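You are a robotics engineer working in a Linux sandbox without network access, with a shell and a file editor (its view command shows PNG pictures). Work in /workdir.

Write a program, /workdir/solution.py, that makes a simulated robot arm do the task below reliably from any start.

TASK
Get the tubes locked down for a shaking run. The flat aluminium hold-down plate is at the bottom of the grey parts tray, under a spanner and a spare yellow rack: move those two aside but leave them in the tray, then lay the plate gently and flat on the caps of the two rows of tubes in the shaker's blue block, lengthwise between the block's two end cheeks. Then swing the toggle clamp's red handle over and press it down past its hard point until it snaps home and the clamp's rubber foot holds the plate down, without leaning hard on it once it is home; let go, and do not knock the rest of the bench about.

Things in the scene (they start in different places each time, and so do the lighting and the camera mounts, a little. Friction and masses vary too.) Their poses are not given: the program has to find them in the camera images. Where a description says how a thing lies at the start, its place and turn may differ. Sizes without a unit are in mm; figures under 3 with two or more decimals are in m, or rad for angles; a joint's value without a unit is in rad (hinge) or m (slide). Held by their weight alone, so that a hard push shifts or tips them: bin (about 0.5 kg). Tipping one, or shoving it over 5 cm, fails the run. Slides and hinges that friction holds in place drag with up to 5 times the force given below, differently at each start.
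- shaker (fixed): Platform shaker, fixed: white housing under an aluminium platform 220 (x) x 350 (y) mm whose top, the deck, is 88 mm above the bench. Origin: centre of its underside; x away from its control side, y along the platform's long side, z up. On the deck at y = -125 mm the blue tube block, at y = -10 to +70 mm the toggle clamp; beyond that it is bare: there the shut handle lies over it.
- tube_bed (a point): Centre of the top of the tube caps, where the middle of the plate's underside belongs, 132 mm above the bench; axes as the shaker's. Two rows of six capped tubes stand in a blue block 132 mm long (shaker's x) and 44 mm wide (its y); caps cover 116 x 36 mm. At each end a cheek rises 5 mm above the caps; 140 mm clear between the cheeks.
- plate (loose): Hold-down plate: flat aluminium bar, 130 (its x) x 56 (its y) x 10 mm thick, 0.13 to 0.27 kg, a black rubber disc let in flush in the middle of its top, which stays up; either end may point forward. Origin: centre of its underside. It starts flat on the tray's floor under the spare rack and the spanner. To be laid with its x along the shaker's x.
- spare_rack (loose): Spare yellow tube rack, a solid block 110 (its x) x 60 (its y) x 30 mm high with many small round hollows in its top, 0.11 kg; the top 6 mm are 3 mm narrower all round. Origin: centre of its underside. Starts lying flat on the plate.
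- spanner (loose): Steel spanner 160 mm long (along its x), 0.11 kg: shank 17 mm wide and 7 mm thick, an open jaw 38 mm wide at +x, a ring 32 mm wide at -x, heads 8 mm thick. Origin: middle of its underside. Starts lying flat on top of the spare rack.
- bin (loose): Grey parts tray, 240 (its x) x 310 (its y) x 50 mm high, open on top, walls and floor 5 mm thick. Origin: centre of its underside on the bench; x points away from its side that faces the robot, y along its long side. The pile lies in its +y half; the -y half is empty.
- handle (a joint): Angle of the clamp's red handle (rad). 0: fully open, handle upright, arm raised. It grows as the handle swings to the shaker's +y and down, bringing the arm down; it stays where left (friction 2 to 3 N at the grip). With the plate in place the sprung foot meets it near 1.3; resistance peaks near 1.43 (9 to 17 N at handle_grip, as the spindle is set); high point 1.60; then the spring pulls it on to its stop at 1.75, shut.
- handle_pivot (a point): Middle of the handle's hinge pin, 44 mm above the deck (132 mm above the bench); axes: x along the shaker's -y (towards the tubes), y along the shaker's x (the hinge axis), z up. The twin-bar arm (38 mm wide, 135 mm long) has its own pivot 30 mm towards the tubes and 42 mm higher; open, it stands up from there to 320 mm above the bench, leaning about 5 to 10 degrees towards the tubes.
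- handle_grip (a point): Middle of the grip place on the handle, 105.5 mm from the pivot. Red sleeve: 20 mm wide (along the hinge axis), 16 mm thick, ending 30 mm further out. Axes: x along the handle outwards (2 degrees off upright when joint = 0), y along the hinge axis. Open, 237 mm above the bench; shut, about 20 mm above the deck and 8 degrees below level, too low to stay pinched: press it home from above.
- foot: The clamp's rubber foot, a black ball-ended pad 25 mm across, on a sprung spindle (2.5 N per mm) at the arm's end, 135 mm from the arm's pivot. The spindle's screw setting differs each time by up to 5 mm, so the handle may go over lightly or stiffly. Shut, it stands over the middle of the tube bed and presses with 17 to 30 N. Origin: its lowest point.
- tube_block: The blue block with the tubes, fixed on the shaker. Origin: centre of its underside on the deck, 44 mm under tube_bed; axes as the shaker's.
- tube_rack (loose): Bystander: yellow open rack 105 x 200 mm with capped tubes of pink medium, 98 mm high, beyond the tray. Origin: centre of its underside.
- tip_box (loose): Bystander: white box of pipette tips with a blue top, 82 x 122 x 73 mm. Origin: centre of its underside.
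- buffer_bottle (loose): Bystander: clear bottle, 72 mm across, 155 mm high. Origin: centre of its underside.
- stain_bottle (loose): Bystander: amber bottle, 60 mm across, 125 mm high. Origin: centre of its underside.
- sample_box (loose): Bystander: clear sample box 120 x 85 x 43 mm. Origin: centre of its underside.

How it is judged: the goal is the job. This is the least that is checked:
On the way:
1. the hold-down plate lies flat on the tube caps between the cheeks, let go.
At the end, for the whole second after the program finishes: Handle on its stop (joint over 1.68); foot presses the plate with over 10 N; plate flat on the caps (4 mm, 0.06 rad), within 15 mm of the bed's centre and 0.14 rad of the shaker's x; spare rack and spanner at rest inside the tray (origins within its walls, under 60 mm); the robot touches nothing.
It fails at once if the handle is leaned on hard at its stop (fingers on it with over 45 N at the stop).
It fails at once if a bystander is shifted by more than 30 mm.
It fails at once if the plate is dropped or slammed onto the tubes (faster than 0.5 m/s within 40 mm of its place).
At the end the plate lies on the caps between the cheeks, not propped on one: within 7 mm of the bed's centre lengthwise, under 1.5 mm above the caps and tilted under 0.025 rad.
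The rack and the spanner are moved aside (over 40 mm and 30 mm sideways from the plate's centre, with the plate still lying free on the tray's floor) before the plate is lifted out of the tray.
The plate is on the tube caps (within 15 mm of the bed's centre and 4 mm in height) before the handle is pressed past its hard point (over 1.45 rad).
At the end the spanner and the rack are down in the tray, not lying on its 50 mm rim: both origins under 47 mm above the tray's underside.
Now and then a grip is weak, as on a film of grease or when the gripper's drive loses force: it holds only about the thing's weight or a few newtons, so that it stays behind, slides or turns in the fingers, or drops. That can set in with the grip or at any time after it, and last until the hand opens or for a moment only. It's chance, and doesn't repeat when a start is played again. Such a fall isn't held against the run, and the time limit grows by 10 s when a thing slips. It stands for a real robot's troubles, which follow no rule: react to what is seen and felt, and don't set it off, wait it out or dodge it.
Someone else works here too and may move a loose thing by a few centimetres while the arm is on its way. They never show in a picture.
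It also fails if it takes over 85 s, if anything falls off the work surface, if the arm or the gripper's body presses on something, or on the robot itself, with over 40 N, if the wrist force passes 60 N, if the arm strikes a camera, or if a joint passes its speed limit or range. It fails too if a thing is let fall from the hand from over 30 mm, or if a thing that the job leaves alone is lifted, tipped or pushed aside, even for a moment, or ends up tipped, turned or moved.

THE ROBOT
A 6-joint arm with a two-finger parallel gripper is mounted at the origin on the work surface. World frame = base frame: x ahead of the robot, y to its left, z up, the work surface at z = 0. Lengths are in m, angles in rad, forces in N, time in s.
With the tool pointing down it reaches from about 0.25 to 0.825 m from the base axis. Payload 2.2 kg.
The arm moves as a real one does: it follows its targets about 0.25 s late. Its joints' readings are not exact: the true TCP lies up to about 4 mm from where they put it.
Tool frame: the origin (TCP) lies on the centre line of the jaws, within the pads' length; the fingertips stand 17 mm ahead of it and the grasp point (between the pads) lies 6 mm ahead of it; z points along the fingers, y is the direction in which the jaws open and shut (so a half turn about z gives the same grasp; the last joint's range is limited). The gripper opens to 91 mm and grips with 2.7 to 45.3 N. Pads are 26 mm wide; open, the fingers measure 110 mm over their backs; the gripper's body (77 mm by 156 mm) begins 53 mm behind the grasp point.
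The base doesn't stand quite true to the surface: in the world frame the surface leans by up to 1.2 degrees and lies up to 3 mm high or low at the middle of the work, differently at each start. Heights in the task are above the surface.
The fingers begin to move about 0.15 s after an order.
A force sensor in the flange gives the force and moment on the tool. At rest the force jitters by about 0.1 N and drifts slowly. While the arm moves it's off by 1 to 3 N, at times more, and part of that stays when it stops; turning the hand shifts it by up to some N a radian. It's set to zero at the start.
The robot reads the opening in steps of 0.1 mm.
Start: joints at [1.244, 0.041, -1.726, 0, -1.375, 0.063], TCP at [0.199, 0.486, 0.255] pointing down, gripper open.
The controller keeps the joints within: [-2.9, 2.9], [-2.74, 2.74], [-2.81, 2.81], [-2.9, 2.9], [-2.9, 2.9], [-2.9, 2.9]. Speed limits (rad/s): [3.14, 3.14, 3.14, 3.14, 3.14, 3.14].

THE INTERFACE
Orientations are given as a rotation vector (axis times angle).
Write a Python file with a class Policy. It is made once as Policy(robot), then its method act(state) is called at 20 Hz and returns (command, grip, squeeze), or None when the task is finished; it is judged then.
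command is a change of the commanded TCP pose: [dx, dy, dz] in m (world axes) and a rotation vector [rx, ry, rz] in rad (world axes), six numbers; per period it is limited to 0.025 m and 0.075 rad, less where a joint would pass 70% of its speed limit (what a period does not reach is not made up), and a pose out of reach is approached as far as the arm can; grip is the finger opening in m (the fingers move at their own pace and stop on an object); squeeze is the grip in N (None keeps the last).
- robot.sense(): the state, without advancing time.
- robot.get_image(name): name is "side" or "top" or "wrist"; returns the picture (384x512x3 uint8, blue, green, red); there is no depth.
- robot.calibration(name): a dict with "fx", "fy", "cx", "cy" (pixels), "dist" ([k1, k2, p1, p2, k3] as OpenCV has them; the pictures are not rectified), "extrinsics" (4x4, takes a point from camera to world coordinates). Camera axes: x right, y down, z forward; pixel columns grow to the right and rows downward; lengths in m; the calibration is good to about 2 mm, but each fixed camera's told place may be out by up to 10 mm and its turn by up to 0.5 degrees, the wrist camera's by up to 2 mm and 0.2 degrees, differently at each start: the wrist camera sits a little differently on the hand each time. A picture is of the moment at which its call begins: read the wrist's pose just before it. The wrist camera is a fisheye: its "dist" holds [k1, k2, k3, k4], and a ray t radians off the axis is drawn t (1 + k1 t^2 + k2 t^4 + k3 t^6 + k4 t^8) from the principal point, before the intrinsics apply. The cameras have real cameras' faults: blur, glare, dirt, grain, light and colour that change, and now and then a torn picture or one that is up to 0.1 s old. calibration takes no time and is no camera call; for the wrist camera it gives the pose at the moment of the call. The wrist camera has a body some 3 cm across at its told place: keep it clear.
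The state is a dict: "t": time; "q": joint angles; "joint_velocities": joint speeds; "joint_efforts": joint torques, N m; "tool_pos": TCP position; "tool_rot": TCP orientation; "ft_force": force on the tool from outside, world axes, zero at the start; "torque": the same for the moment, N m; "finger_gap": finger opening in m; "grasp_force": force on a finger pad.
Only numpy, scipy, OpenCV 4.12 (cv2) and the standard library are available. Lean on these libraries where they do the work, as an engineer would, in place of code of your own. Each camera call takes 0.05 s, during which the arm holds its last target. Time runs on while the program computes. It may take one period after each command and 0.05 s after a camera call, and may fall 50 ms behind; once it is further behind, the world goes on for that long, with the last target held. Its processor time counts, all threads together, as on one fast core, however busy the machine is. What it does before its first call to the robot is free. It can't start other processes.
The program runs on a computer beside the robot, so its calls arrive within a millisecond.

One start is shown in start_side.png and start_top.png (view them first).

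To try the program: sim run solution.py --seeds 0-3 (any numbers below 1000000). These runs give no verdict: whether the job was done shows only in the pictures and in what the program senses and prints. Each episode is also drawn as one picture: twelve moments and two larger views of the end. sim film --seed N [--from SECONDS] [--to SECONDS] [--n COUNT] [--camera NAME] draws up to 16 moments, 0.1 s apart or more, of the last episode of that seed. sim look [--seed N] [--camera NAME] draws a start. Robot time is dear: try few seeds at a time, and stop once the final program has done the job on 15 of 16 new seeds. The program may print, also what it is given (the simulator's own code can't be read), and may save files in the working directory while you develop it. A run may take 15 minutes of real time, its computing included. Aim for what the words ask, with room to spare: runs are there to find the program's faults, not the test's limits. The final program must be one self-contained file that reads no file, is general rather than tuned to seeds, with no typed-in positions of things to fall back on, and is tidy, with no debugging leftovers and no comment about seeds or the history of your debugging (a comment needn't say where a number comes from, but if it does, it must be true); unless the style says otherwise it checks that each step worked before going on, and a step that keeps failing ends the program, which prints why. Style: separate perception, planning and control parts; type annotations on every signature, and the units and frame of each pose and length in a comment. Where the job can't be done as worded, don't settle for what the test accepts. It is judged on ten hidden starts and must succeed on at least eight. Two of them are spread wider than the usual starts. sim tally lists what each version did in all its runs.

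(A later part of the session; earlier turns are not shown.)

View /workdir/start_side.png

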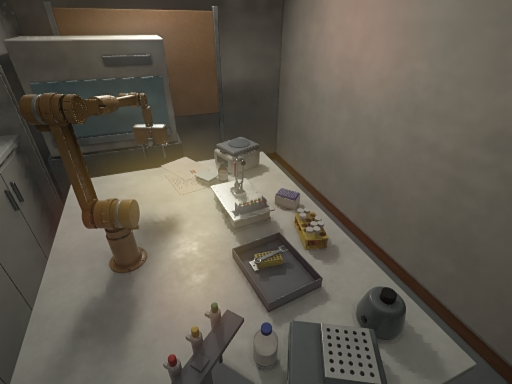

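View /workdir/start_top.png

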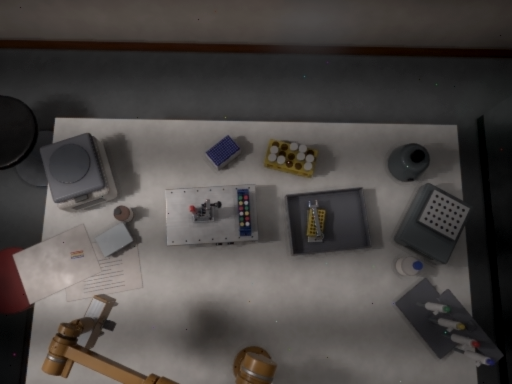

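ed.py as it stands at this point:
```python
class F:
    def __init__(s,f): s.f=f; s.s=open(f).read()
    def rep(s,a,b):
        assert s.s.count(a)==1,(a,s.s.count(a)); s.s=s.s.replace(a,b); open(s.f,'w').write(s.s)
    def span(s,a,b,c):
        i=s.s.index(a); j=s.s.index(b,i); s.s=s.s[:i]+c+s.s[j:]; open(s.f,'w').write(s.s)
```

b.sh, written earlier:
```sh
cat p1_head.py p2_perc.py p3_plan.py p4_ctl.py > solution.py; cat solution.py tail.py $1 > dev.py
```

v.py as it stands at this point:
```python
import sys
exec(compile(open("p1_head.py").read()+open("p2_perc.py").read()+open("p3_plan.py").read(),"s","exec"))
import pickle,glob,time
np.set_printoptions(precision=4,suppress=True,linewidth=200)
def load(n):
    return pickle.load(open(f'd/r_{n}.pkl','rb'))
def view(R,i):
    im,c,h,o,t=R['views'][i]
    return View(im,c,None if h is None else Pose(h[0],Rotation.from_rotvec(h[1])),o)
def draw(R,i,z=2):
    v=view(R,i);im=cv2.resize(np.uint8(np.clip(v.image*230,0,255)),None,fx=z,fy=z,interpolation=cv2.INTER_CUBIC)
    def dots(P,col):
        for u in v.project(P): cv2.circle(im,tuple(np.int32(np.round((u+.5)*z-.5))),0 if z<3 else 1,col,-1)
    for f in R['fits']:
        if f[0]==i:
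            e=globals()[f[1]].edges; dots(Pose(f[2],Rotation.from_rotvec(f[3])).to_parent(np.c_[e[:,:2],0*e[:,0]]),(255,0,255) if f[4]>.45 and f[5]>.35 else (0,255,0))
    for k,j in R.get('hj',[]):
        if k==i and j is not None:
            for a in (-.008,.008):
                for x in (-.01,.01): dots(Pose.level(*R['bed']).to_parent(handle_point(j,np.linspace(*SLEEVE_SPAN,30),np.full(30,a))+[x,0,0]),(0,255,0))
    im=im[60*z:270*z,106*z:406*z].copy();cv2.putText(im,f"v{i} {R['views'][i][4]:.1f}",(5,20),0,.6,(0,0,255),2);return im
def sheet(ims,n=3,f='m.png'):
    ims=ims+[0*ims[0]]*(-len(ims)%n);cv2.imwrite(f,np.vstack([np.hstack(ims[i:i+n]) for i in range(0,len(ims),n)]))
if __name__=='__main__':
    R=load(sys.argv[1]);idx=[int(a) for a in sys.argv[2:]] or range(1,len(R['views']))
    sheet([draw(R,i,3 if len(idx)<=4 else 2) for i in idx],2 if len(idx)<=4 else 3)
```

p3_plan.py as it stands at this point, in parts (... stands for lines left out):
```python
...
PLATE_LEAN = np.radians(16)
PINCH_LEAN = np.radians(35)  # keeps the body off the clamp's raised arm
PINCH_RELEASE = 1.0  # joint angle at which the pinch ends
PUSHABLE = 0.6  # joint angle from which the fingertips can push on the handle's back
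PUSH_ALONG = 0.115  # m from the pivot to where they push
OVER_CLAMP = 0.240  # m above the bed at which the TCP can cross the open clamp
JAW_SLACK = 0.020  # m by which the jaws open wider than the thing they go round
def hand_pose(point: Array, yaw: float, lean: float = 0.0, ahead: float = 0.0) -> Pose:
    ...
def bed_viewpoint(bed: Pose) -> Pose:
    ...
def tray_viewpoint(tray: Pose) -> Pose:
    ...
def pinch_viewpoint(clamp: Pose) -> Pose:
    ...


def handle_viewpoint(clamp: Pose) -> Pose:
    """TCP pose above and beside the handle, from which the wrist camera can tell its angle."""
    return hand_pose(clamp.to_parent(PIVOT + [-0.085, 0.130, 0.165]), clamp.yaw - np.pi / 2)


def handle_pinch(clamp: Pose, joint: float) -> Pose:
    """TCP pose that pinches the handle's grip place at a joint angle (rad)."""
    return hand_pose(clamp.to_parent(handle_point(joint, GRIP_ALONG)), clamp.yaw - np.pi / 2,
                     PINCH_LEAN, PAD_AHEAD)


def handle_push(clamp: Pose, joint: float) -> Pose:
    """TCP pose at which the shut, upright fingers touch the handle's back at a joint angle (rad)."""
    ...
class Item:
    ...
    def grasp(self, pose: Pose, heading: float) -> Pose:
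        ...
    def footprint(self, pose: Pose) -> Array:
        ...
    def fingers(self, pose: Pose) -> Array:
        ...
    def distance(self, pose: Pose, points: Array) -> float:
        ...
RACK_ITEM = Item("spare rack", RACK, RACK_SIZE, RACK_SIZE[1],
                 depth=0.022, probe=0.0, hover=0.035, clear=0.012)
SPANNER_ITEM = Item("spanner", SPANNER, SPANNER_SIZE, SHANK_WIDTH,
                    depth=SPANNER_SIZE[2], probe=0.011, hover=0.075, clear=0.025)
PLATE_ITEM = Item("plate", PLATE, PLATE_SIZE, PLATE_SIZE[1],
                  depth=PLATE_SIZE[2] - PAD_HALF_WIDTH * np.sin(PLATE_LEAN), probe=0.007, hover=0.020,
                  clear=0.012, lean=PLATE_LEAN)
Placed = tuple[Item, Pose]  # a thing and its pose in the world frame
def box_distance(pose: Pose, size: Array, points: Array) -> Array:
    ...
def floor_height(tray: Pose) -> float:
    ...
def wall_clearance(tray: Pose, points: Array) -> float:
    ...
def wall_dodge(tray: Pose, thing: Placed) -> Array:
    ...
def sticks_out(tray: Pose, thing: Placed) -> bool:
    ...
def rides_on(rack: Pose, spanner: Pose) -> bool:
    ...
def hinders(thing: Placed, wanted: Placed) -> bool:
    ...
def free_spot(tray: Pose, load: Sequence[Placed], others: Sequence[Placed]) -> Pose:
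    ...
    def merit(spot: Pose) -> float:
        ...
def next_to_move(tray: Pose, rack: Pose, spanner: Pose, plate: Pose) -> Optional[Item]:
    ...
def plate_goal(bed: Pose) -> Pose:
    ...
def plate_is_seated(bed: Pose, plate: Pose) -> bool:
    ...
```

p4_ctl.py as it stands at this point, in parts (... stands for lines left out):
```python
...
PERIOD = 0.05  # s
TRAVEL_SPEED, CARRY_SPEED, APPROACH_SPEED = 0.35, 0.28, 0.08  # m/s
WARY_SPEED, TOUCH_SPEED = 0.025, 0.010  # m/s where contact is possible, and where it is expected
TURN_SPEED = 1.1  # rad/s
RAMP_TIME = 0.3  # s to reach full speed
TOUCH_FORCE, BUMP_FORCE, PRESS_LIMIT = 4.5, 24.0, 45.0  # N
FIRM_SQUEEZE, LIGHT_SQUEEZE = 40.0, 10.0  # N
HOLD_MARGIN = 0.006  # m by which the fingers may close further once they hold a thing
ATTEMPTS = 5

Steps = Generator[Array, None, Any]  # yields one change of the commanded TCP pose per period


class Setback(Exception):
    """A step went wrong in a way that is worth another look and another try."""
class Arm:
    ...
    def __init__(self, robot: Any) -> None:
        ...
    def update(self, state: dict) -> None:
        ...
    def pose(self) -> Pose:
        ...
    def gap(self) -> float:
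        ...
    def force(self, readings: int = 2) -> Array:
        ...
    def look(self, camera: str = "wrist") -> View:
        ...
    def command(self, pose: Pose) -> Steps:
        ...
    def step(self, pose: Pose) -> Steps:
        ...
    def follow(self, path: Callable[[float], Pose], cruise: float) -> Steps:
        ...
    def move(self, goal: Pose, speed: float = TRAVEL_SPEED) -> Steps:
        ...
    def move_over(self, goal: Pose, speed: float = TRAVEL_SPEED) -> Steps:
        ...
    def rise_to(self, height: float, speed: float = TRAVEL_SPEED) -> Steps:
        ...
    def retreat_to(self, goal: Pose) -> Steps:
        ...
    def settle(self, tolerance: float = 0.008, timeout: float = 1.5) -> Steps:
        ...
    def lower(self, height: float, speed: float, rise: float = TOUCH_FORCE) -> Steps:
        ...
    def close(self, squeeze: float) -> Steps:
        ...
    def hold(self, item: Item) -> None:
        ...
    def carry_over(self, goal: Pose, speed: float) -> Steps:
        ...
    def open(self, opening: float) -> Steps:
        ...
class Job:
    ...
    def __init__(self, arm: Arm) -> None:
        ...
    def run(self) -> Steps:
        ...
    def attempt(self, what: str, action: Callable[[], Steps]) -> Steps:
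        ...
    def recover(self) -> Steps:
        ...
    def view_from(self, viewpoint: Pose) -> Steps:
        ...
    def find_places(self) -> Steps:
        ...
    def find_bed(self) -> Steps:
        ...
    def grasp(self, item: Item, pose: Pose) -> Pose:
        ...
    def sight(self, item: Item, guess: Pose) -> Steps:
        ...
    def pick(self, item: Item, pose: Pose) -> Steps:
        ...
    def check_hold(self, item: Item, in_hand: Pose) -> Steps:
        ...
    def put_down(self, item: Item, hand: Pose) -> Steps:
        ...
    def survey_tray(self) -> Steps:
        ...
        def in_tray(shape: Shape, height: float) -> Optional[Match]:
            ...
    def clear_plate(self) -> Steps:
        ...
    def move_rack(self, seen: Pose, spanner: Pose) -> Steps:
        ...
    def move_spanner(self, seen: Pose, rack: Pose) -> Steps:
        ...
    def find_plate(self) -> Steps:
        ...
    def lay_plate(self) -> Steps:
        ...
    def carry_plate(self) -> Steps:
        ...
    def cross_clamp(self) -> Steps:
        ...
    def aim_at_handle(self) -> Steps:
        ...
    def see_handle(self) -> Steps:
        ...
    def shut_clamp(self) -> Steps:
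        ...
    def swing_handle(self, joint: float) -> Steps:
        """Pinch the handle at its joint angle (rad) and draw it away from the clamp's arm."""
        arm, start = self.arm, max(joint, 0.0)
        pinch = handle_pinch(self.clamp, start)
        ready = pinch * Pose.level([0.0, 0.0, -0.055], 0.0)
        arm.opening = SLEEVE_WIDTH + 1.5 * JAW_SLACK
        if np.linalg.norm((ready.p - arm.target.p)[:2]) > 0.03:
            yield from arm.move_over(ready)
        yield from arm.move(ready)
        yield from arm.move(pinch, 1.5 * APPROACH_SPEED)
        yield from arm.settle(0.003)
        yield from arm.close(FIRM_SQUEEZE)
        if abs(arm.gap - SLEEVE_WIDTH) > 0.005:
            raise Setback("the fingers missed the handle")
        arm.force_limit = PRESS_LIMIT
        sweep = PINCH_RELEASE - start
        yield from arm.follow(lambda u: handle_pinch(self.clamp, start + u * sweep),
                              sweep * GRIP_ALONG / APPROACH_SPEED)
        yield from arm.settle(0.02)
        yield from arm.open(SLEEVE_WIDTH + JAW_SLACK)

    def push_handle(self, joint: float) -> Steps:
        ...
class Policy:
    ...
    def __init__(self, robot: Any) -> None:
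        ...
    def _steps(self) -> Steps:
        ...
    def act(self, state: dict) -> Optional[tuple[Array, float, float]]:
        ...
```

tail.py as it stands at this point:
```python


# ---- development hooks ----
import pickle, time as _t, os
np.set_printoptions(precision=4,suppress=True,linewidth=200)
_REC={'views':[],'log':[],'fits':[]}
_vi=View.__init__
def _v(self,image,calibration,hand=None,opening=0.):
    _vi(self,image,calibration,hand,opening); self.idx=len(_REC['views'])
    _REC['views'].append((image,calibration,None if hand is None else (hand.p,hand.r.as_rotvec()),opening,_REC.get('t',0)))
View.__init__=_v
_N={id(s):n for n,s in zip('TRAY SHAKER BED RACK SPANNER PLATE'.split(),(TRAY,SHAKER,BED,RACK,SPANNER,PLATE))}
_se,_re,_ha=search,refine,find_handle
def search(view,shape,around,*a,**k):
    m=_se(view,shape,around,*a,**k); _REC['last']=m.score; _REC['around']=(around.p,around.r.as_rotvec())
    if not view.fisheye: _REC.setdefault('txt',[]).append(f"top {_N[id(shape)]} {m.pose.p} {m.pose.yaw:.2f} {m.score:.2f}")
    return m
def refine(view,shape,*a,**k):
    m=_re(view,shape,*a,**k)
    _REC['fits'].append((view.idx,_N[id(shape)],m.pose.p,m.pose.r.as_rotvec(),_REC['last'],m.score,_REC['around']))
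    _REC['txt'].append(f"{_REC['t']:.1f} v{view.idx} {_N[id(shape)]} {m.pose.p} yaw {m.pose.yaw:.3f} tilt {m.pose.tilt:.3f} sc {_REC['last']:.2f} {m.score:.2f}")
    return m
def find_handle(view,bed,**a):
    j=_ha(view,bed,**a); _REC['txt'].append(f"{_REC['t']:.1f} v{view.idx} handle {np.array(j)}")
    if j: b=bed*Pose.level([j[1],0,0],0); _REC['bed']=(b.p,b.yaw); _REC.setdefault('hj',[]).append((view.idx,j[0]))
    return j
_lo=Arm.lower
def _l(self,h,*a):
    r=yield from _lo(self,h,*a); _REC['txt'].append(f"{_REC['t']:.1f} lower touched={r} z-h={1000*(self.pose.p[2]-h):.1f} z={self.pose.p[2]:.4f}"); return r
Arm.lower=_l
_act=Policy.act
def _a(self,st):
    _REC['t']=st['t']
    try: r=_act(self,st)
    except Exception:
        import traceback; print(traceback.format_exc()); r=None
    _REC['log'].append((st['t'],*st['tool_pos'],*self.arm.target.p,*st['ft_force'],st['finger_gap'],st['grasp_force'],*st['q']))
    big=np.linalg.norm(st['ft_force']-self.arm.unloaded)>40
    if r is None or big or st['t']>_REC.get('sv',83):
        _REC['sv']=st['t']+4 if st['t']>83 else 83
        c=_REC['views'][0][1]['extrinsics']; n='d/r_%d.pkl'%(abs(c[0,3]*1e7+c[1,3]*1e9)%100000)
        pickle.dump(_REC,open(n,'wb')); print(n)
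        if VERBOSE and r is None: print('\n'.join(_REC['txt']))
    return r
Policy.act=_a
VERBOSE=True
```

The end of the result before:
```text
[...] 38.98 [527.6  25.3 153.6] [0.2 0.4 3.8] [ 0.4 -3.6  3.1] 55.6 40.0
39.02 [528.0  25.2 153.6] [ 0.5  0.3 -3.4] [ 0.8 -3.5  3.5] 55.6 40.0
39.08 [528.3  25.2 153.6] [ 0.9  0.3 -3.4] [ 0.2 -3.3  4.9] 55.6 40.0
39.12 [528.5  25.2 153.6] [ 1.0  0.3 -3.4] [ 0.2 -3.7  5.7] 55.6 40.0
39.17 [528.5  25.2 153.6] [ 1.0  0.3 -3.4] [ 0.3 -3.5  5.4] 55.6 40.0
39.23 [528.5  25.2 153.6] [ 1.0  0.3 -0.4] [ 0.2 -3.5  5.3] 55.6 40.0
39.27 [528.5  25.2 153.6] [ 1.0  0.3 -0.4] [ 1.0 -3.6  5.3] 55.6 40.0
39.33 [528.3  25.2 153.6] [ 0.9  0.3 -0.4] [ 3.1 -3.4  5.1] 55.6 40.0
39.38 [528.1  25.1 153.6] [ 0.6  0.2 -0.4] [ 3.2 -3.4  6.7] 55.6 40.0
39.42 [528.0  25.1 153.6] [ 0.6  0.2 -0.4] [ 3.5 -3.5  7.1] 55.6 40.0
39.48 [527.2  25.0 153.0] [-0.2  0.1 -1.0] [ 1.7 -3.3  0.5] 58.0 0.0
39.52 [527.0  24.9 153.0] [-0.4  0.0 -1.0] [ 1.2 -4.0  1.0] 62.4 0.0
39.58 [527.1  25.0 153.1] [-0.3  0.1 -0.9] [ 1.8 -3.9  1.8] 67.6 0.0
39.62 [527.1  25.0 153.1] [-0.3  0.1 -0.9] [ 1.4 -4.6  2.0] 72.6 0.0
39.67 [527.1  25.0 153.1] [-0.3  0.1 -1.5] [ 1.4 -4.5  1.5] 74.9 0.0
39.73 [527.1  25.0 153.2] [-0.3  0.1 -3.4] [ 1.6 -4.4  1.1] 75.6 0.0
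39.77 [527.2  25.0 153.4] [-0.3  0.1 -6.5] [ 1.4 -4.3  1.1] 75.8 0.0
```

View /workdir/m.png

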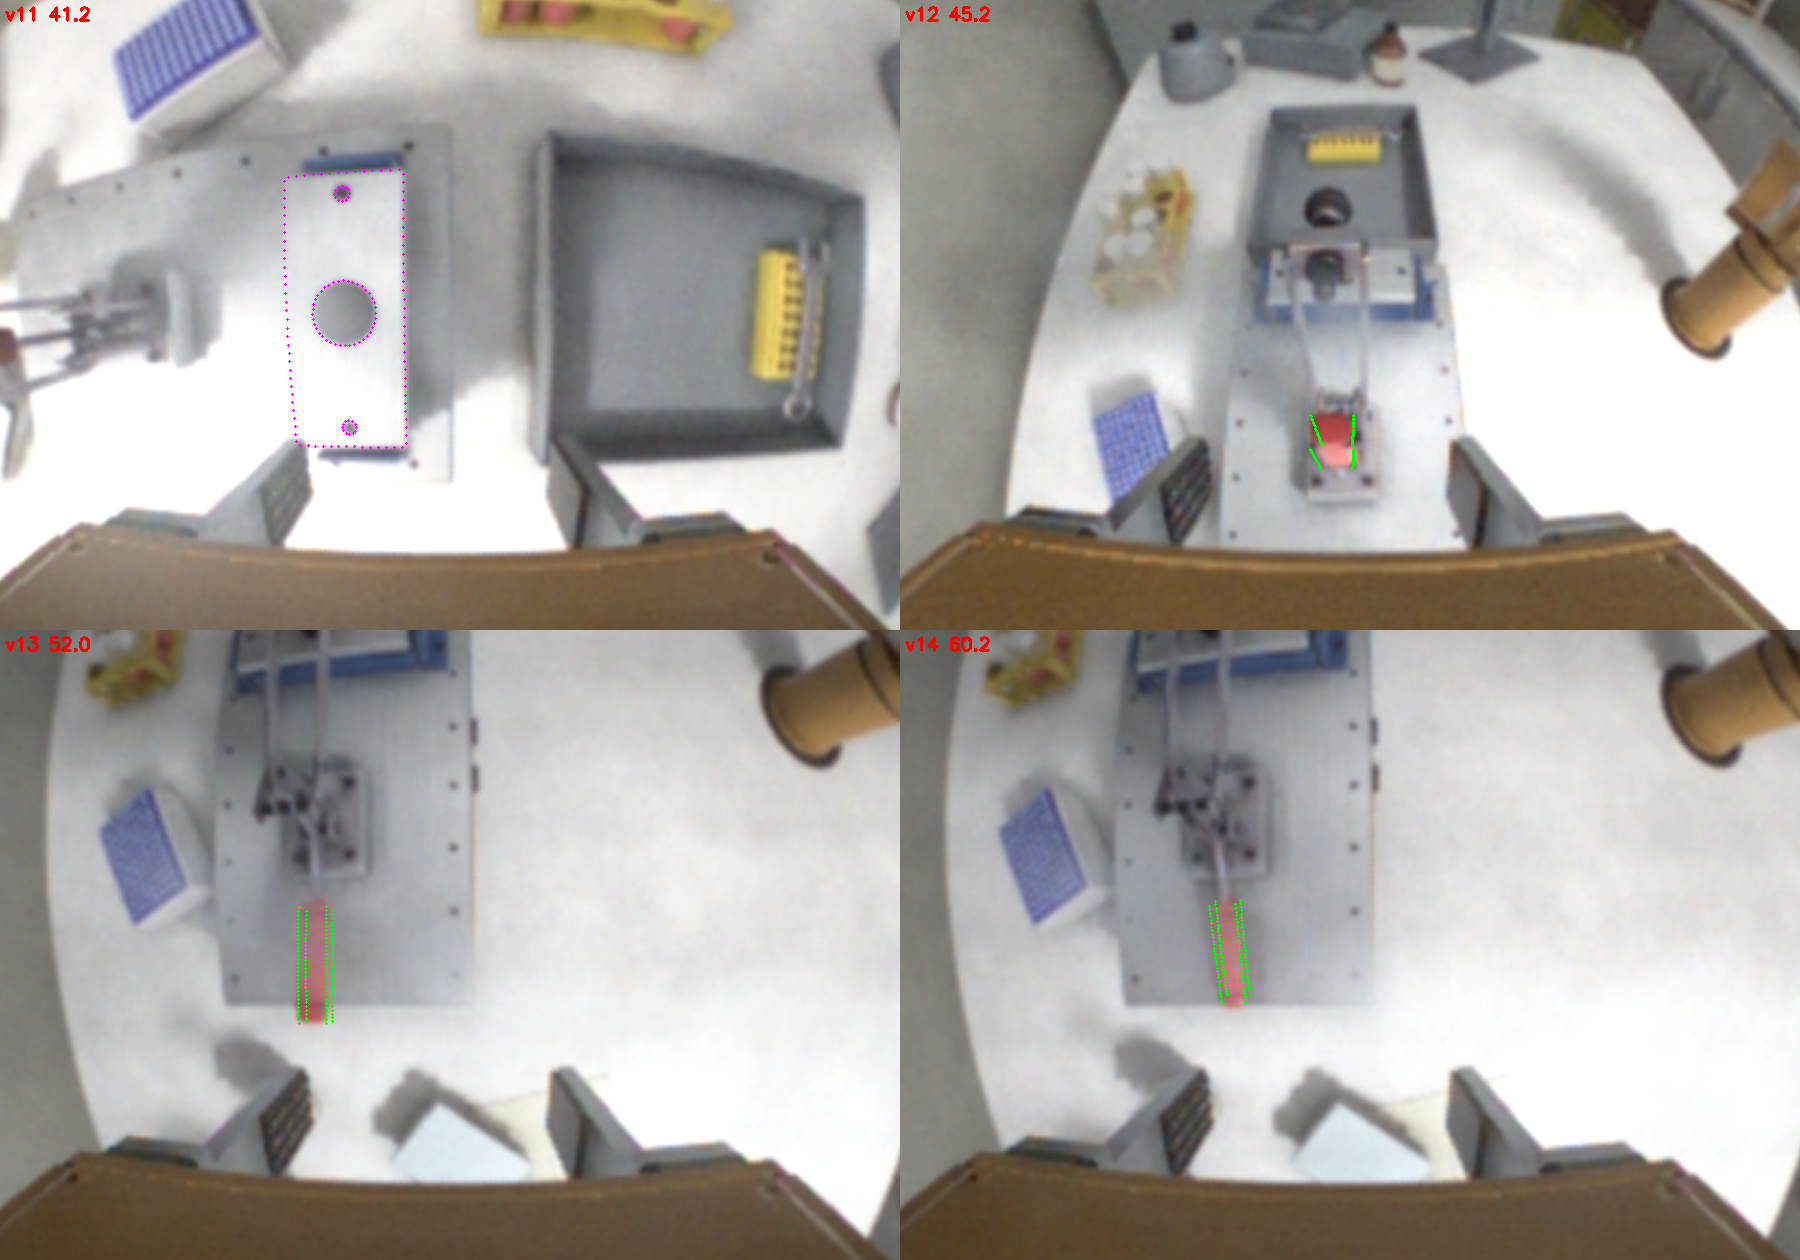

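```bash
cd /workdir; python3 - <<'E'
from ed import F
f=F('p3_plan.py')
f.rep('''def handle_pinch(clamp: Pose, joint: float) -> Pose:
    """TCP pose that pinches the handle's grip place at a joint angle (rad)."""
    return hand_pose(clamp.to_parent(handle_point(joint, GRIP_ALONG))''','''def handle_pinch(clamp: Pose, joint: float, along: float = GRIP_ALONG) -> Pose:
    """TCP pose that pinches the handle at a joint angle (rad), this far along it (m)."""
    return hand_pose(clamp.to_parent(handle_point(joint, along))''')
f=F('p4_ctl.py')
f.span("        sweep = PINCH_RELEASE - start","        yield from arm.settle(0.02)",'''        sweep, along, unloaded = PINCH_RELEASE - start, GRIP_ALONG, arm.force()

        def arc(share: float) -> Pose:
            """TCP pose at a share of the sweep; its radius gives way to the force along the handle."""
            nonlocal along
            angle = start + share * sweep
            outwards = self.clamp.r.apply(handle_point(angle, 1.0) - handle_point(angle, 0.0))
            along += RADIAL_YIELD * PERIOD * (arm.force() - unloaded) @ outwards
            return handle_pinch(self.clamp, angle, along)

        yield from arm.follow(arc, sweep * GRIP_ALONG / APPROACH_SPEED)
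''')
f.rep("ATTEMPTS = 5","RADIAL_YIELD = 0.0005  # m/s per N\nATTEMPTS = 5")
f=F('tail.py')
f.rep("VERBOSE=True\n",'''VERBOSE=False
_pis=plate_is_seated
def plate_is_seated(bed,plate):
    r=_pis(bed,plate); print('seated',r,(1000*plate_goal(bed).to_local(plate.p)).round(1),round(np.sin(plate.yaw-bed.yaw),3)); return r
_sc=Job.shut_clamp
def _s(self):
    yield from _sc(self); print('handle',[round(j,2) for _,j in _REC['hj']])
Job.shut_clamp=_s
''')
E
sh b.sh; sim run dev.py --seeds 100-107; cat p4_ctl.py
```

```text
seed 100: ran (56.48 s, 1.18 s of it while the program computed)
  peaks (forces smoothed over 0.04 s; joint_speed as a share of its limit): {'wrist_N': 22.61, 'joint_speed': 0.44}
  printed:
    seated True [ 1.6  1.4 -0.7] -0.01
    handle [0.15, 0.82, 1.8]
    Plate laid and clamp shut at 55.0 s
    d/r_58511.pkl
seed 101: ran (56.21 s, 1.06 s of it while the program computed)
  peaks (forces smoothed over 0.04 s; joint_speed as a share of its limit): {'wrist_N': 18.55, 'joint_speed': 0.47}
  printed:
    seated True [ 1.   1.  -0.8] -0.003
    handle [0.07, 0.82, 1.8]
    Plate laid and clamp shut at 54.7 s
    d/r_28844.pkl
seed 102: ran (64.54 s, 1.34 s of it while the program computed)
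  peaks (forces smoothed over 0.04 s; joint_speed as a share of its limit): {'wrist_N': 13.59, 'joint_speed': 0.47}
  printed:
    11.9 s, clearing the plate: the grip on the spare rack has gone weak
    seated True [ 1.5  1.2 -0.8] 0.003
    handle [-0.0, 0.9, 1.85]
    Plate laid and clamp shut at 63.1 s
    d/r_66409.pkl
seed 103: ran (64.15 s, 1.75 s of it while the program computed)
  peaks (forces smoothed over 0.04 s; joint_speed as a share of its limit): {'wrist_N': 16.6, 'joint_speed': 0.49}
  printed:
    11.6 s, clearing the plate: the grip on the spare rack has gone weak
    seated True [ 1.8  0.4 -0.3] -0.011
    handle [0.05, 0.9, 1.85]
    Plate laid and clamp shut at 62.7 s
    d/r_58963.pkl
seed 104: ran (55.44 s, 1.09 s of it while the program computed)
  peaks (forces smoothed over 0.04 s; joint_speed as a share of its limit): {'wrist_N': 17.2, 'joint_speed': 0.45}
  printed:
    seated True [ 1.7  1.2 -1. ] -0.001
    handle [0.07, 0.9, 1.8]
    Plate laid and clamp shut at 54.0 s
    d/r_58095.pkl
seed 105: ran (54.86 s, 1.01 s of it while the program computed)
  peaks (forces smoothed over 0.04 s; joint_speed as a share of its limit): {'wrist_N': 15.06, 'joint_speed': 0.46}
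  printed:
    seated True [ 1.7  1.3 -1.1] -0.006
    handle [0.1, 1.37, 1.8]
    Plate laid and clamp shut at 53.4 s
    d/r_58846.pkl
seed 106: ran (55.2 s, 1.0 s of it while the program computed)
  peaks (forces smoothed over 0.04 s; joint_speed as a share of its limit): {'wrist_N': 19.67, 'joint_speed': 0.46}
  printed:
    seated True [1.4 1.  0.1] 0.002
    handle [-0.0, 0.8, 1.85]
    Plate laid and clamp shut at 53.7 s
    d/r_72857.pkl
seed 107: ran (56.11 s, 1.06 s of it while the program computed)
  peaks (forces smoothed over 0.04 s; joint_speed as a share of its limit): {'wrist_N': 16.31, 'joint_speed': 0.48}
  printed:
    seated True [ 1.   0.8 -0.2] -0.003
    handle [0.05, 0.9, 1.85]
    Plate laid and clamp shut at 54.6 s
    d/r_23971.pkl
seed 100 drawn, picture: /workdir/pics/film_31_100.png
seed 101 drawn, picture: /workdir/pics/film_31_101.png
seed 102 drawn, picture: /workdir/pics/film_31_102.png
seed 103 drawn, picture: /workdir/pics/film_31_103.png
seed 104 drawn, picture: /workdir/pics/film_31_104.png
seed 105 drawn, picture: /workdir/pics/film_31_105.png
seed 106 drawn, picture: /workdir/pics/film_31_106.png
seed 107 drawn, picture: /workdir/pics/film_31_107.png
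8 run
# ======================================================================================
# Control
# ======================================================================================

PERIOD = 0.05  # s
TRAVEL_SPEED, CARRY_SPEED, APPROACH_SPEED = 0.35, 0.28, 0.08  # m/s
WARY_SPEED, TOUCH_SPEED = 0.025, 0.010  # m/s where contact is possible, and where it is expected
TURN_SPEED = 1.1  # rad/s
RAMP_TIME = 0.3  # s to reach full speed
TOUCH_FORCE, BUMP_FORCE, PRESS_LIMIT = 4.5, 24.0, 45.0  # N
FIRM_SQUEEZE, LIGHT_SQUEEZE = 40.0, 10.0  # N
HOLD_MARGIN = 0.006  # m by which the fingers may close further once they hold a thing
RADIAL_YIELD = 0.0005  # m/s per N
ATTEMPTS = 5

Steps = Generator[Array, None, Any]  # yields one change of the commanded TCP pose per period


class Setback(Exception):
    """A step went wrong in a way that is worth another look and another try."""


class Arm:
    """Motions of the hand, each a generator of commands."""

    def __init__(self, robot: Any) -> None:
        self.robot = robot
        self.state = robot.sense()
        self.target = self.pose  # commanded TCP pose
        self.opening = MAX_OPENING  # m
        self.squeeze = FIRM_SQUEEZE  # N
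        self.held: Optional[Item] = None
        self.picked_at: Optional[Pose] = None  # TCP pose of the grip, while the thing is above that place
        self.forces = [self.state["ft_force"]] * 4  # the latest readings, N
        self.unloaded = self.force()  # reading with nothing touched, N
        self.force_limit = BUMP_FORCE  # N

    def update(self, state: dict) -> None:
        """Take in this period's readings."""
        self.state = state
        self.forces = self.forces[1:] + [state["ft_force"]]

    @property
    def pose(self) -> Pose:
        """Measured TCP pose."""
        return Pose(np.array(self.state["tool_pos"]), Rotation.from_rotvec(self.state["tool_rot"]))

    @property
    def gap(self) -> float:
        """Measured finger opening (m)."""
        return float(self.state["finger_gap"])

    def force(self, readings: int = 2) -> Array:
        """Force on the tool (N, world axes), averaged over the latest readings."""
        return np.mean(self.forces[-readings:], axis=0)

    def look(self, camera: str = "wrist") -> View:
        """The median of three pictures, which drops a torn one. The arm must be at rest and free."""
        self.unloaded = self.force(4)
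        first = self.robot.get_image(camera)
        self.state = self.robot.sense()
        calibration = self.robot.calibration(camera)
        second, third = self.robot.get_image(camera), self.robot.get_image(camera)
        image = np.maximum(np.minimum(first, second), np.minimum(np.maximum(first, second), third))
        return View(image, calibration, self.pose if camera == "wrist" else None, self.gap)

    def command(self, pose: Pose) -> Steps:
        """Command a TCP pose for one period."""
        change = np.concatenate([pose.p - self.target.p, (pose.r * self.target.r.inv()).as_rotvec()])
        self.target = pose
        yield change

    def step(self, pose: Pose) -> Steps:
        """Command a TCP pose for one period; raises Setback on a bump, when a held thing is lost,
        and when the grip weakens while the thing can still be put straight back.
        """
        yield from self.command(pose)
        load = self.force(1) - self.unloaded
        if np.linalg.norm(load) > self.force_limit:
            yield from self.retreat_to(self.pose.shifted(0.005 * load / np.linalg.norm(load)))
            for _ in range(8):
                yield from self.command(self.target)
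            raise Setback("the hand ran into something")
        if self.held is not None and self.gap < self.opening + 0.0015:
            item, self.held = self.held, None
            raise Setback(f"the {item.name} slipped out of the fingers")
        if self.held is not None and self.picked_at is not None and self.state["grasp_force"] < self.squeeze / 3:
            raise Setback(f"the grip on the {self.held.name} has gone weak")

    def follow(self, path: Callable[[float], Pose], cruise: float) -> Steps:
        """Run along a path of TCP poses (parameter 0 to 1) that takes cruise s at full speed."""
        ramp = min(RAMP_TIME, np.sqrt(cruise * RAMP_TIME))
        count = int(np.ceil((max(cruise, ramp) + ramp) / PERIOD)) + 1
        times = (np.arange(count) + 0.5) * PERIOD
        rates = np.minimum(np.minimum(times, times[::-1]), RAMP_TIME)
        for progress in np.cumsum(rates) / rates.sum():
            yield from self.step(path(progress))

    def move(self, goal: Pose, speed: float = TRAVEL_SPEED) -> Steps:
        """Go straight to a TCP pose at speed (m/s)."""
        start = self.target
        turn = (goal.r * start.r.inv()).magnitude()
        cruise = max(np.linalg.norm(goal.p - start.p) / speed, turn / TURN_SPEED)
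        yield from self.follow(lambda u: start.towards(goal, u), cruise)

    def move_over(self, goal: Pose, speed: float = TRAVEL_SPEED) -> Steps:
        """Go at the present height, at speed (m/s), to above a TCP pose."""
        yield from self.move(Pose(np.append(goal.p[:2], self.target.p[2]), goal.r), speed)

    def rise_to(self, height: float, speed: float = TRAVEL_SPEED) -> Steps:
        """Go straight up, if need be, until the TCP is at this world z (m)."""
        if height > self.target.p[2] + 0.001:
            yield from self.move(self.target.shifted((height - self.target.p[2]) * UP), speed)

    def retreat_to(self, goal: Pose) -> Steps:
        """Take the commanded pose back to a nearby TCP pose as fast as commands allow."""
        start = self.target
        turn = (goal.r * start.r.inv()).magnitude()
        count = int(max(np.linalg.norm(goal.p - start.p) / 0.02, turn / 0.06)) + 1
        for u in np.arange(1, count + 1) / count:
            yield from self.command(start.towards(goal, u))

    def settle(self, tolerance: float = 0.008, timeout: float = 1.5) -> Steps:
        """Wait until the TCP is still and within tolerance (m) of its target, for at most timeout (s)."""
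        for _ in range(int(timeout / PERIOD)):
            before = self.pose.p
            yield from self.step(self.target)
            if (np.linalg.norm(self.pose.p - before) < 0.0003
                    and np.linalg.norm(self.pose.p - self.target.p) < tolerance):
                return
        if np.linalg.norm(self.pose.p - self.target.p) > 0.012:
            self.target = self.pose  # out of reach: the controller's target is where the arm stopped

    def lower(self, height: float, speed: float, rise: float = TOUCH_FORCE) -> Steps:
        """Go down at speed (m/s) to a world z (m), or until the upward force stands rise (N) above
        its lowest so far. Returns whether it touched; the hand then rests at the point of contact.
        """
        lowest = self.force(4)[2]
        waited = 0
        while self.pose.p[2] > height + max(0.0015, 0.15 * speed) and waited * PERIOD < 0.6:
            drop = np.clip(self.target.p[2] - height, 0.0, speed * PERIOD)
            waited += drop < 1e-6
            yield from self.step(self.target.shifted(-drop * UP))
            lowest = min(lowest, self.force(4)[2])
            if self.force()[2] - lowest > rise:
                contact = self.target.shifted((self.pose.p[2] - self.target.p[2] + 0.0004) * UP)
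                for brake in (0.003, 0.003, 0.003, 0.003, 0.0):  # m; overcomes the arm's lag and friction
                    yield from self.retreat_to(contact.shifted(brake * UP))
                return True
        return False

    def close(self, squeeze: float) -> Steps:
        """Shut the fingers with a force (N) and wait until they stand still."""
        self.opening, self.squeeze = 0.0, squeeze
        gaps = []
        while len(gaps) < 7 or (gaps[-3] - gaps[-1] > 0.0003 and len(gaps) < 40):
            yield from self.step(self.target)
            gaps.append(self.gap)

    def hold(self, item: Item) -> None:
        """Keep gripping a thing, but so that the fingers don't snap shut on others if it slips out."""
        self.held, self.picked_at, self.opening = item, self.target, self.gap - HOLD_MARGIN

    def carry_over(self, goal: Pose, speed: float) -> Steps:
        """Take the held thing sideways at speed (m/s), until the TCP is above the pose goal."""
        self.picked_at = None
        yield from self.move_over(goal, speed)

    def open(self, opening: float) -> Steps:
        """Let go, and wait until the fingers are this far apart (m)."""
        self.held, self.opening = None, min(opening, MAX_OPENING)
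        for _ in range(30):
            if abs(self.gap - self.opening) < 0.003:
                return
            yield from self.step(self.target)


class Job:
    """The sequence of steps, each checked and tried again after a setback."""

    def __init__(self, arm: Arm) -> None:
        self.arm = arm
        self.bed = self.tray = WORKSPACE  # until they have been found
        self.clamp = WORKSPACE  # the bed's frame, corrected by sight of the handle
        self.plate: Optional[Pose] = None  # where the plate was last seen or let go
        self.floor_measured = False  # whether the tray's height has been measured from close by
        self.plate_astray = False  # whether it has been handled since it was last seen
        self.joint: Optional[float] = None  # the handle's angle (rad), if seen since it was last touched

    def run(self) -> Steps:
        """The whole task."""
        yield from self.find_places()
        yield from self.attempt("finding the tube bed", self.find_bed)
        yield from self.attempt("clearing the plate", self.clear_plate)
        yield from self.attempt("laying the plate", self.lay_plate)
        yield from self.cross_clamp()
        yield from self.attempt("finding the handle", self.aim_at_handle)
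        yield from self.attempt("shutting the clamp", self.shut_clamp)

    def attempt(self, what: str, action: Callable[[], Steps]) -> Steps:
        """Repeat an action until it gets through without a setback."""
        for failures in range(ATTEMPTS):
            try:
                if failures:
                    yield from self.recover()
                return (yield from action())
            except Setback as setback:
                print(f"{self.arm.state['t']:.1f} s, {what}: {setback}")
        raise TaskError(f"{what} failed {ATTEMPTS} times")

    def recover(self) -> Steps:
        """Stop, set down whatever is still held and let go."""
        arm = self.arm
        item, arm.held = arm.held, None
        yield from arm.retreat_to(arm.pose)
        if item is not None:
            if arm.picked_at is not None and arm.pose.p[2] > arm.picked_at.p[2] + 0.025:
                yield from arm.move(arm.picked_at.shifted(0.02 * UP), CARRY_SPEED)
            yield from arm.settle()
            yield from arm.lower(floor_height(self.tray) + TIP_AHEAD - 0.005, 1.5 * TOUCH_SPEED)
        if arm.gap > 0.003 and arm.opening < arm.gap + 0.003:
            yield from arm.open(arm.gap + JAW_SLACK / 2)

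    def view_from(self, viewpoint: Pose) -> Steps:
        """Go to a TCP pose, rising first, and return the wrist camera's view."""
        yield from self.arm.rise_to(viewpoint.p[2] - 0.04)
        self.arm.opening = MAX_OPENING
        yield from self.arm.move(viewpoint)
        yield from self.arm.settle()
        return self.arm.look()

    def find_places(self) -> Steps:
        """Find the shaker and the tray roughly, and go high above the bed."""
        arm, height = self.arm, BED_HEIGHT + OVER_CLAMP
        bed, tray = survey_bench(arm.look("top"))
        yield from arm.rise_to(height - 0.02)
        if bed.score < 0.9 or tray.score < 0.75:  # doubtful: ask the wrist camera too
            view = yield from self.view_from(hand_pose(WORKSPACE.to_parent([-0.12, 0.0, height]), 0.0))
< truncated lines 306-342 >
....name} isn't where it was")
        return match.pose, view

    def pick(self, item: Item, pose: Pose) -> Steps:
        """Grip a thing from the hover and lift it a little. Returns its pose in the tool frame."""
        arm = self.arm
        grasp = self.grasp(item, pose)
        yield from arm.move(grasp.shifted((item.depth + item.clear) * UP), APPROACH_SPEED)
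        yield from arm.settle(0.003)
        touched = yield from arm.lower(grasp.p[2] + 0.6 * item.probe, WARY_SPEED)
        if item.probe and not touched:
            yield from arm.lower(grasp.p[2] - item.probe, TOUCH_SPEED)
        if arm.pose.p[2] > grasp.p[2] + max(item.probe, item.depth - 0.009):
            raise Setback(f"the fingers landed on something beside the {item.name}")
        yield from arm.close(FIRM_SQUEEZE)
        if abs(arm.gap - item.width) > 0.007:
            raise Setback(f"the fingers shut to {1000 * arm.gap:.0f} mm, not on the {item.name}")
        arm.hold(item)
        in_hand = arm.pose.inv() * Pose.level(pose.p, arm.pose.yaw).facing(pose.yaw)
        in_hand = in_hand.shifted([0.0, -in_hand.p[1], 0.0])  # the jaws have squared and centred it
        yield from arm.move(arm.target.shifted(0.016 * UP), APPROACH_SPEED)
        return (yield from self.check_hold(item, in_hand))

    def check_hold(self, item: Item, in_hand: Pose) -> Steps:
        """See that a thing still sits in the hand about as given (tool frame); returns how it does."""
        arm = self.arm
        yield from arm.settle(0.004)
        view = arm.look()
        expected = arm.pose * in_hand
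        match = locate(view, item.shape, expected, (0.006, 0.006), turn=0.05, height_doubt=0.01,
                       tilt_doubt=(0.01, 0.1))
        if match is None:
            raise Setback(f"the {item.name} isn't in the hand as it was gripped")
        slip = expected.inv() * match.pose
        if slip.p[2] < -max(0.006, item.depth / 2) or slip.tilt > 0.2:
            raise Setback(f"the {item.name} has slid or turned in the fingers")
        return in_hand * Pose.level([*slip.p[:2], min(slip.p[2], 0.0)], 0.0)

    def put_down(self, item: Item, hand: Pose) -> Steps:
        """Lower a held thing from above its place, where the TCP has the pose hand, and let go."""
        arm = self.arm
        yield from arm.move(hand.shifted(0.011 * UP), APPROACH_SPEED)
        yield from arm.settle(0.002)
        if not (yield from arm.lower(hand.p[2] - 0.012, TOUCH_SPEED)):
            raise Setback(f"the {item.name} met no support")
        if arm.pose.p[2] > hand.p[2] + 0.004:  # one end may be down first: let it turn flat in the pads
            arm.squeeze = LIGHT_SQUEEZE
            yield from arm.settle()
            yield from arm.lower(hand.p[2] - 0.005, TOUCH_SPEED)
        yield from arm.open(item.width + JAW_SLACK)
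        yield from arm.move(arm.target.shifted((item.depth + 0.010) * UP), CARRY_SPEED)

    # ---- clearing the plate ----

    def survey_tray(self) -> Steps:
        """Measure the tray, and return the poses of the rack, the spanner and the plate if it shows."""
        view = yield from self.view_from(tray_viewpoint(self.tray))
        tray = locate(view, TRAY, self.tray, (0.06, 0.06), turn=0.3, cell=0.004)
        if tray is None:
            raise Setback("the tray can't be made out")
        self.tray = Pose.level([*tray.pose.p[:2], self.tray.p[2]], tray.pose.yaw)

        def in_tray(shape: Shape, height: float) -> Optional[Match]:
            """A shape anywhere in the tray, about height (m) above its floor."""
            plane = Pose.level([*self.tray.p[:2], floor_height(self.tray) + height], self.tray.yaw)
            return locate(view, shape, plane, (0.08, 0.135), cell=0.0025, height_doubt=0.01)

        rack = best_pose([in_tray(RACK, RACK_SIZE[2] + PLATE_SIZE[2] / 2)])
        if rack is None:
            raise Setback("the spare rack can't be made out")
        on_rack = Pose.level(rack.p + SPANNER_SIZE[2] * UP, rack.yaw)
        matches = [locate(view, SPANNER, on_rack, (0.05, 0.04), cell=0.0025)]
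        if matches[0] is None or matches[0].score < 1.25 or not rides_on(rack, matches[0].pose):
            matches += [in_tray(SPANNER, height) for height in (0.010, 0.022, 0.040)]
        spanner = best_pose(matches)
        if spanner is None:
            raise Setback("the spanner can't be made out")
        plate = best_pose([in_tray(PLATE, PLATE_SIZE[2])]) if self.plate is not None else None
        if plate is not None and RACK_ITEM.distance(rack, plate.p[None]) < 0:
            plate = None
        return rack, spanner, plate

    def clear_plate(self) -> Steps:
        """Move things aside until the plate is seen to lie free."""
        for _ in range(ATTEMPTS):
            rack, spanner, plate = yield from self.survey_tray()
            if plate is not None:
                self.plate = plate
            elif self.plate is None or RACK_ITEM.distance(rack, self.plate.p[None]) < 0.02:
                self.plate = rack.shifted(-RACK_SIZE[2] * UP)  # hidden under the rack
            item = next_to_move(self.tray, rack, spanner, self.plate)
            if item is RACK_ITEM:
                yield from self.move_rack(rack, spanner)
            elif item is SPANNER_ITEM:
                yield from self.move_spanner(spanner, rack)
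            elif plate is not None:
                return
            else:
                raise Setback("the plate can't be made out")
        raise TaskError("the plate is still not free after moving things aside")

    def move_rack(self, seen: Pose, spanner: Pose) -> Steps:
        """Carry the rack, with the spanner if that rides on it, to a free spot in the tray."""
        rack, view = yield from self.sight(RACK_ITEM, seen)
        load, others = [(RACK_ITEM, rack)], [(PLATE_ITEM, self.plate)]
        if rides_on(seen, spanner):
            on_top = Pose.level(rack.p + SPANNER_SIZE[2] * UP, spanner.yaw)
            spanner = best_pose([locate(view, SPANNER, on_top, (0.05, 0.04), turn=0.5)])
            if spanner is None or not rides_on(rack, spanner):
                raise Setback("the spanner no longer lies squarely on the rack")
            load.append((SPANNER_ITEM, spanner))
        else:
            others.append((SPANNER_ITEM, spanner))
        if not self.floor_measured:  # the rack starts on the plate
            floor = rack.p[2] - RACK_SIZE[2] - PLATE_SIZE[2]
            self.tray = self.tray.shifted(np.clip(floor - floor_height(self.tray), -0.006, 0.006) * UP)
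            self.floor_measured = True
        spot = free_spot(self.tray, load, others)
        in_hand = yield from self.pick(RACK_ITEM, rack)
        hand = spot * in_hand.inv()
        yield from self.arm.carry_over(hand, CARRY_SPEED / 2)
        yield from self.put_down(RACK_ITEM, hand)

    def move_spanner(self, seen: Pose, rack: Pose) -> Steps:
        """Lay the spanner squarely on the rack."""
        spanner, _ = yield from self.sight(SPANNER_ITEM, seen)
        in_hand = yield from self.pick(SPANNER_ITEM, spanner)
        spot = Pose.level(rack.p + SPANNER_SIZE[2] * UP, rack.facing(self.bed.yaw).yaw)
        hand = spot.facing(self.bed.yaw + spanner.yaw - self.arm.target.yaw) * in_hand.inv()
        yield from self.arm.rise_to(hand.p[2] + 0.020, CARRY_SPEED)
        yield from self.arm.settle()
        yield from self.arm.carry_over(hand, CARRY_SPEED / 2)
        yield from self.put_down(SPANNER_ITEM, hand)

    # ---- laying the plate ----

    def find_plate(self) -> Steps:
        """Look for the plate round its last known place, at every height at which it can lie."""
        last = self.plate.p
        on_bed = np.linalg.norm((last - self.bed.p)[:2]) < 0.07
        viewpoint = bed_viewpoint(self.bed)
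        if not on_bed:
            viewpoint = viewpoint.shifted(np.append((last - self.bed.p)[:2], 0.0))
        view = yield from self.view_from(viewpoint)
        goal = plate_goal(self.bed)
        if on_bed:
            match = locate(view, PLATE, goal, (0.025, 0.025), turn=0.3, height_doubt=0.002)
            if match is not None:
                return match.pose
        heights = np.linspace(floor_height(self.tray) + PLATE_SIZE[2], goal.p[2], 7)
        return best_pose([locate(view, PLATE, Pose.level([*last[:2], height], 0.0), (0.09, 0.09), cell=0.003,
                                 height_doubt=0.02, tilt_doubt=(0.1, 0.1)) for height in heights])

    def lay_plate(self) -> Steps:
        """Bring the plate to the bed until it is seen to be seated there."""
        for _ in range(ATTEMPTS):
            if self.plate_astray:
                plate = yield from self.find_plate()
                if plate is None:
                    raise Setback("the plate can't be found")
                self.plate = plate
                if plate_is_seated(self.bed, plate):
                    return
                if wall_clearance(self.tray, plate.p[None]) > 0 and plate.p[2] < self.tray.p[2] - 0.02:
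                    yield from self.clear_plate()
            self.plate_astray = True
            yield from self.carry_plate()
        raise TaskError("the plate won't seat between the cheeks")

    def carry_plate(self) -> Steps:
        """Pick the plate up and lay it on the caps."""
        arm = self.arm
        pose, _ = yield from self.sight(PLATE_ITEM, self.plate)
        self.plate = pose.facing(self.bed.yaw)
        in_hand = yield from self.pick(PLATE_ITEM, self.plate)
        goal = plate_goal(self.bed)
        try:
            above = (goal * in_hand.inv()).shifted(0.017 * UP)
            yield from arm.rise_to(above.p[2], CARRY_SPEED)
            yield from arm.settle(timeout=0.2)
            yield from arm.carry_over(above, CARRY_SPEED)
            in_hand = yield from self.check_hold(PLATE_ITEM, in_hand)
            yield from self.put_down(PLATE_ITEM, goal * in_hand.inv())
        finally:
            self.plate = arm.pose * in_hand

    # ---- shutting the clamp ----

    def cross_clamp(self) -> Steps:
        """Go over the open clamp to the handle's side."""
        self.clamp = self.bed
        yield from self.arm.rise_to(self.bed.p[2] + OVER_CLAMP)
        yield from self.arm.move_over(pinch_viewpoint(self.clamp))

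    def aim_at_handle(self) -> Steps:
        """Measure where the open handle stands along its hinge, and its angle."""
        view = yield from self.view_from(pinch_viewpoint(self.bed))
        found = find_handle(view, self.bed, play=0.008)
        if found is None:
            raise Setback("the red handle can't be made out")
        self.joint, shift = found
        self.clamp = self.bed * Pose.level([shift, 0.0, 0.0], 0.0)

    def see_handle(self) -> Steps:
        """Measure the handle's angle."""
        view = yield from self.view_from(handle_viewpoint(self.clamp))
        self.arm.force_limit = BUMP_FORCE
        found = find_handle(view, self.clamp, play=0.004)
        if found is None:
            raise Setback("the red handle can't be made out")
        self.joint = found[0]

    def shut_clamp(self) -> Steps:
        """Swing the handle over and press it home, until it is felt and seen to lie at its stop."""
        for _ in range(ATTEMPTS - 1):
            if self.joint is None:
                yield from self.see_handle()
            joint, self.joint = self.joint, None
            if joint < PUSHABLE:
                yield from self.swing_handle(joint)
            elif (yield from self.push_handle(joint)):
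                yield from self.see_handle()
                if self.joint > HANDLE_HIGH_POINT:
                    return
        raise TaskError("the handle doesn't stay at its stop")

    def swing_handle(self, joint: float) -> Steps:
        """Pinch the handle at its joint angle (rad) and draw it away from the clamp's arm."""
        arm, start = self.arm, max(joint, 0.0)
        pinch = handle_pinch(self.clamp, start)
        ready = pinch * Pose.level([0.0, 0.0, -0.055], 0.0)
        arm.opening = SLEEVE_WIDTH + 1.5 * JAW_SLACK
        if np.linalg.norm((ready.p - arm.target.p)[:2]) > 0.03:
            yield from arm.move_over(ready)
        yield from arm.move(ready)
        yield from arm.move(pinch, 1.5 * APPROACH_SPEED)
        yield from arm.settle(0.003)
        yield from arm.close(FIRM_SQUEEZE)
        if abs(arm.gap - SLEEVE_WIDTH) > 0.005:
            raise Setback("the fingers missed the handle")
        arm.force_limit = PRESS_LIMIT
        sweep, along, unloaded = PINCH_RELEASE - start, GRIP_ALONG, arm.force()

        def arc(share: float) -> Pose:
            """TCP pose at a share of the sweep; its radius gives way to the force along the handle."""
            nonlocal along
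            angle = start + share * sweep
            outwards = self.clamp.r.apply(handle_point(angle, 1.0) - handle_point(angle, 0.0))
            along += RADIAL_YIELD * PERIOD * (arm.force() - unloaded) @ outwards
            return handle_pinch(self.clamp, angle, along)

        yield from arm.follow(arc, sweep * GRIP_ALONG / APPROACH_SPEED)
        yield from arm.settle(0.02)
        yield from arm.open(SLEEVE_WIDTH + JAW_SLACK)

    def push_handle(self, joint: float) -> Steps:
        """Push the handle from its joint angle (rad) through the hard point with shut fingertips,
        then feel for its stop. Returns whether that was felt.
        """
        arm, start = self.arm, min(joint - 0.2, 1.1)
        ready = handle_push(self.clamp, start)
        arm.opening = 0.0
        yield from arm.move_over(ready)
        yield from arm.close(FIRM_SQUEEZE)
        yield from arm.move(ready, CARRY_SPEED)
        arm.force_limit = PRESS_LIMIT
        sweep = HANDLE_HIGH_POINT - 0.15 - start
        yield from arm.follow(lambda u: handle_push(self.clamp, start + u * sweep),
                              sweep * PUSH_ALONG / (2 * WARY_SPEED))
        yield from arm.lower(handle_push(self.clamp, HANDLE_HIGH_POINT).p[2], WARY_SPEED, PRESS_LIMIT)
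        beyond_stop = handle_push(self.clamp, HANDLE_STOP).p[2] - 0.018
        return (yield from arm.lower(beyond_stop, TOUCH_SPEED, 1.5 * TOUCH_FORCE))


class Policy:
    """The interface to the robot."""

    def __init__(self, robot: Any) -> None:
        self.arm = Arm(robot)
        self.steps = self._steps()

    def _steps(self) -> Steps:
        """The job's commands; ends early, saying why, if it can't go on."""
        try:
            yield from Job(self.arm).run()
        except (TaskError, Setback) as error:
            print(f"Stopped at {self.arm.state['t']:.1f} s: {error}")
        else:
            print(f"Plate laid and clamp shut at {self.arm.state['t']:.1f} s")

    def act(self, state: dict) -> Optional[tuple[Array, float, float]]:
        """Change of the TCP pose (m and rad, world axes), finger opening (m) and squeeze (N)."""
        self.arm.update(state)
        command = next(self.steps, None)
        return None if command is None else (command, self.arm.opening, self.arm.squeeze)
```

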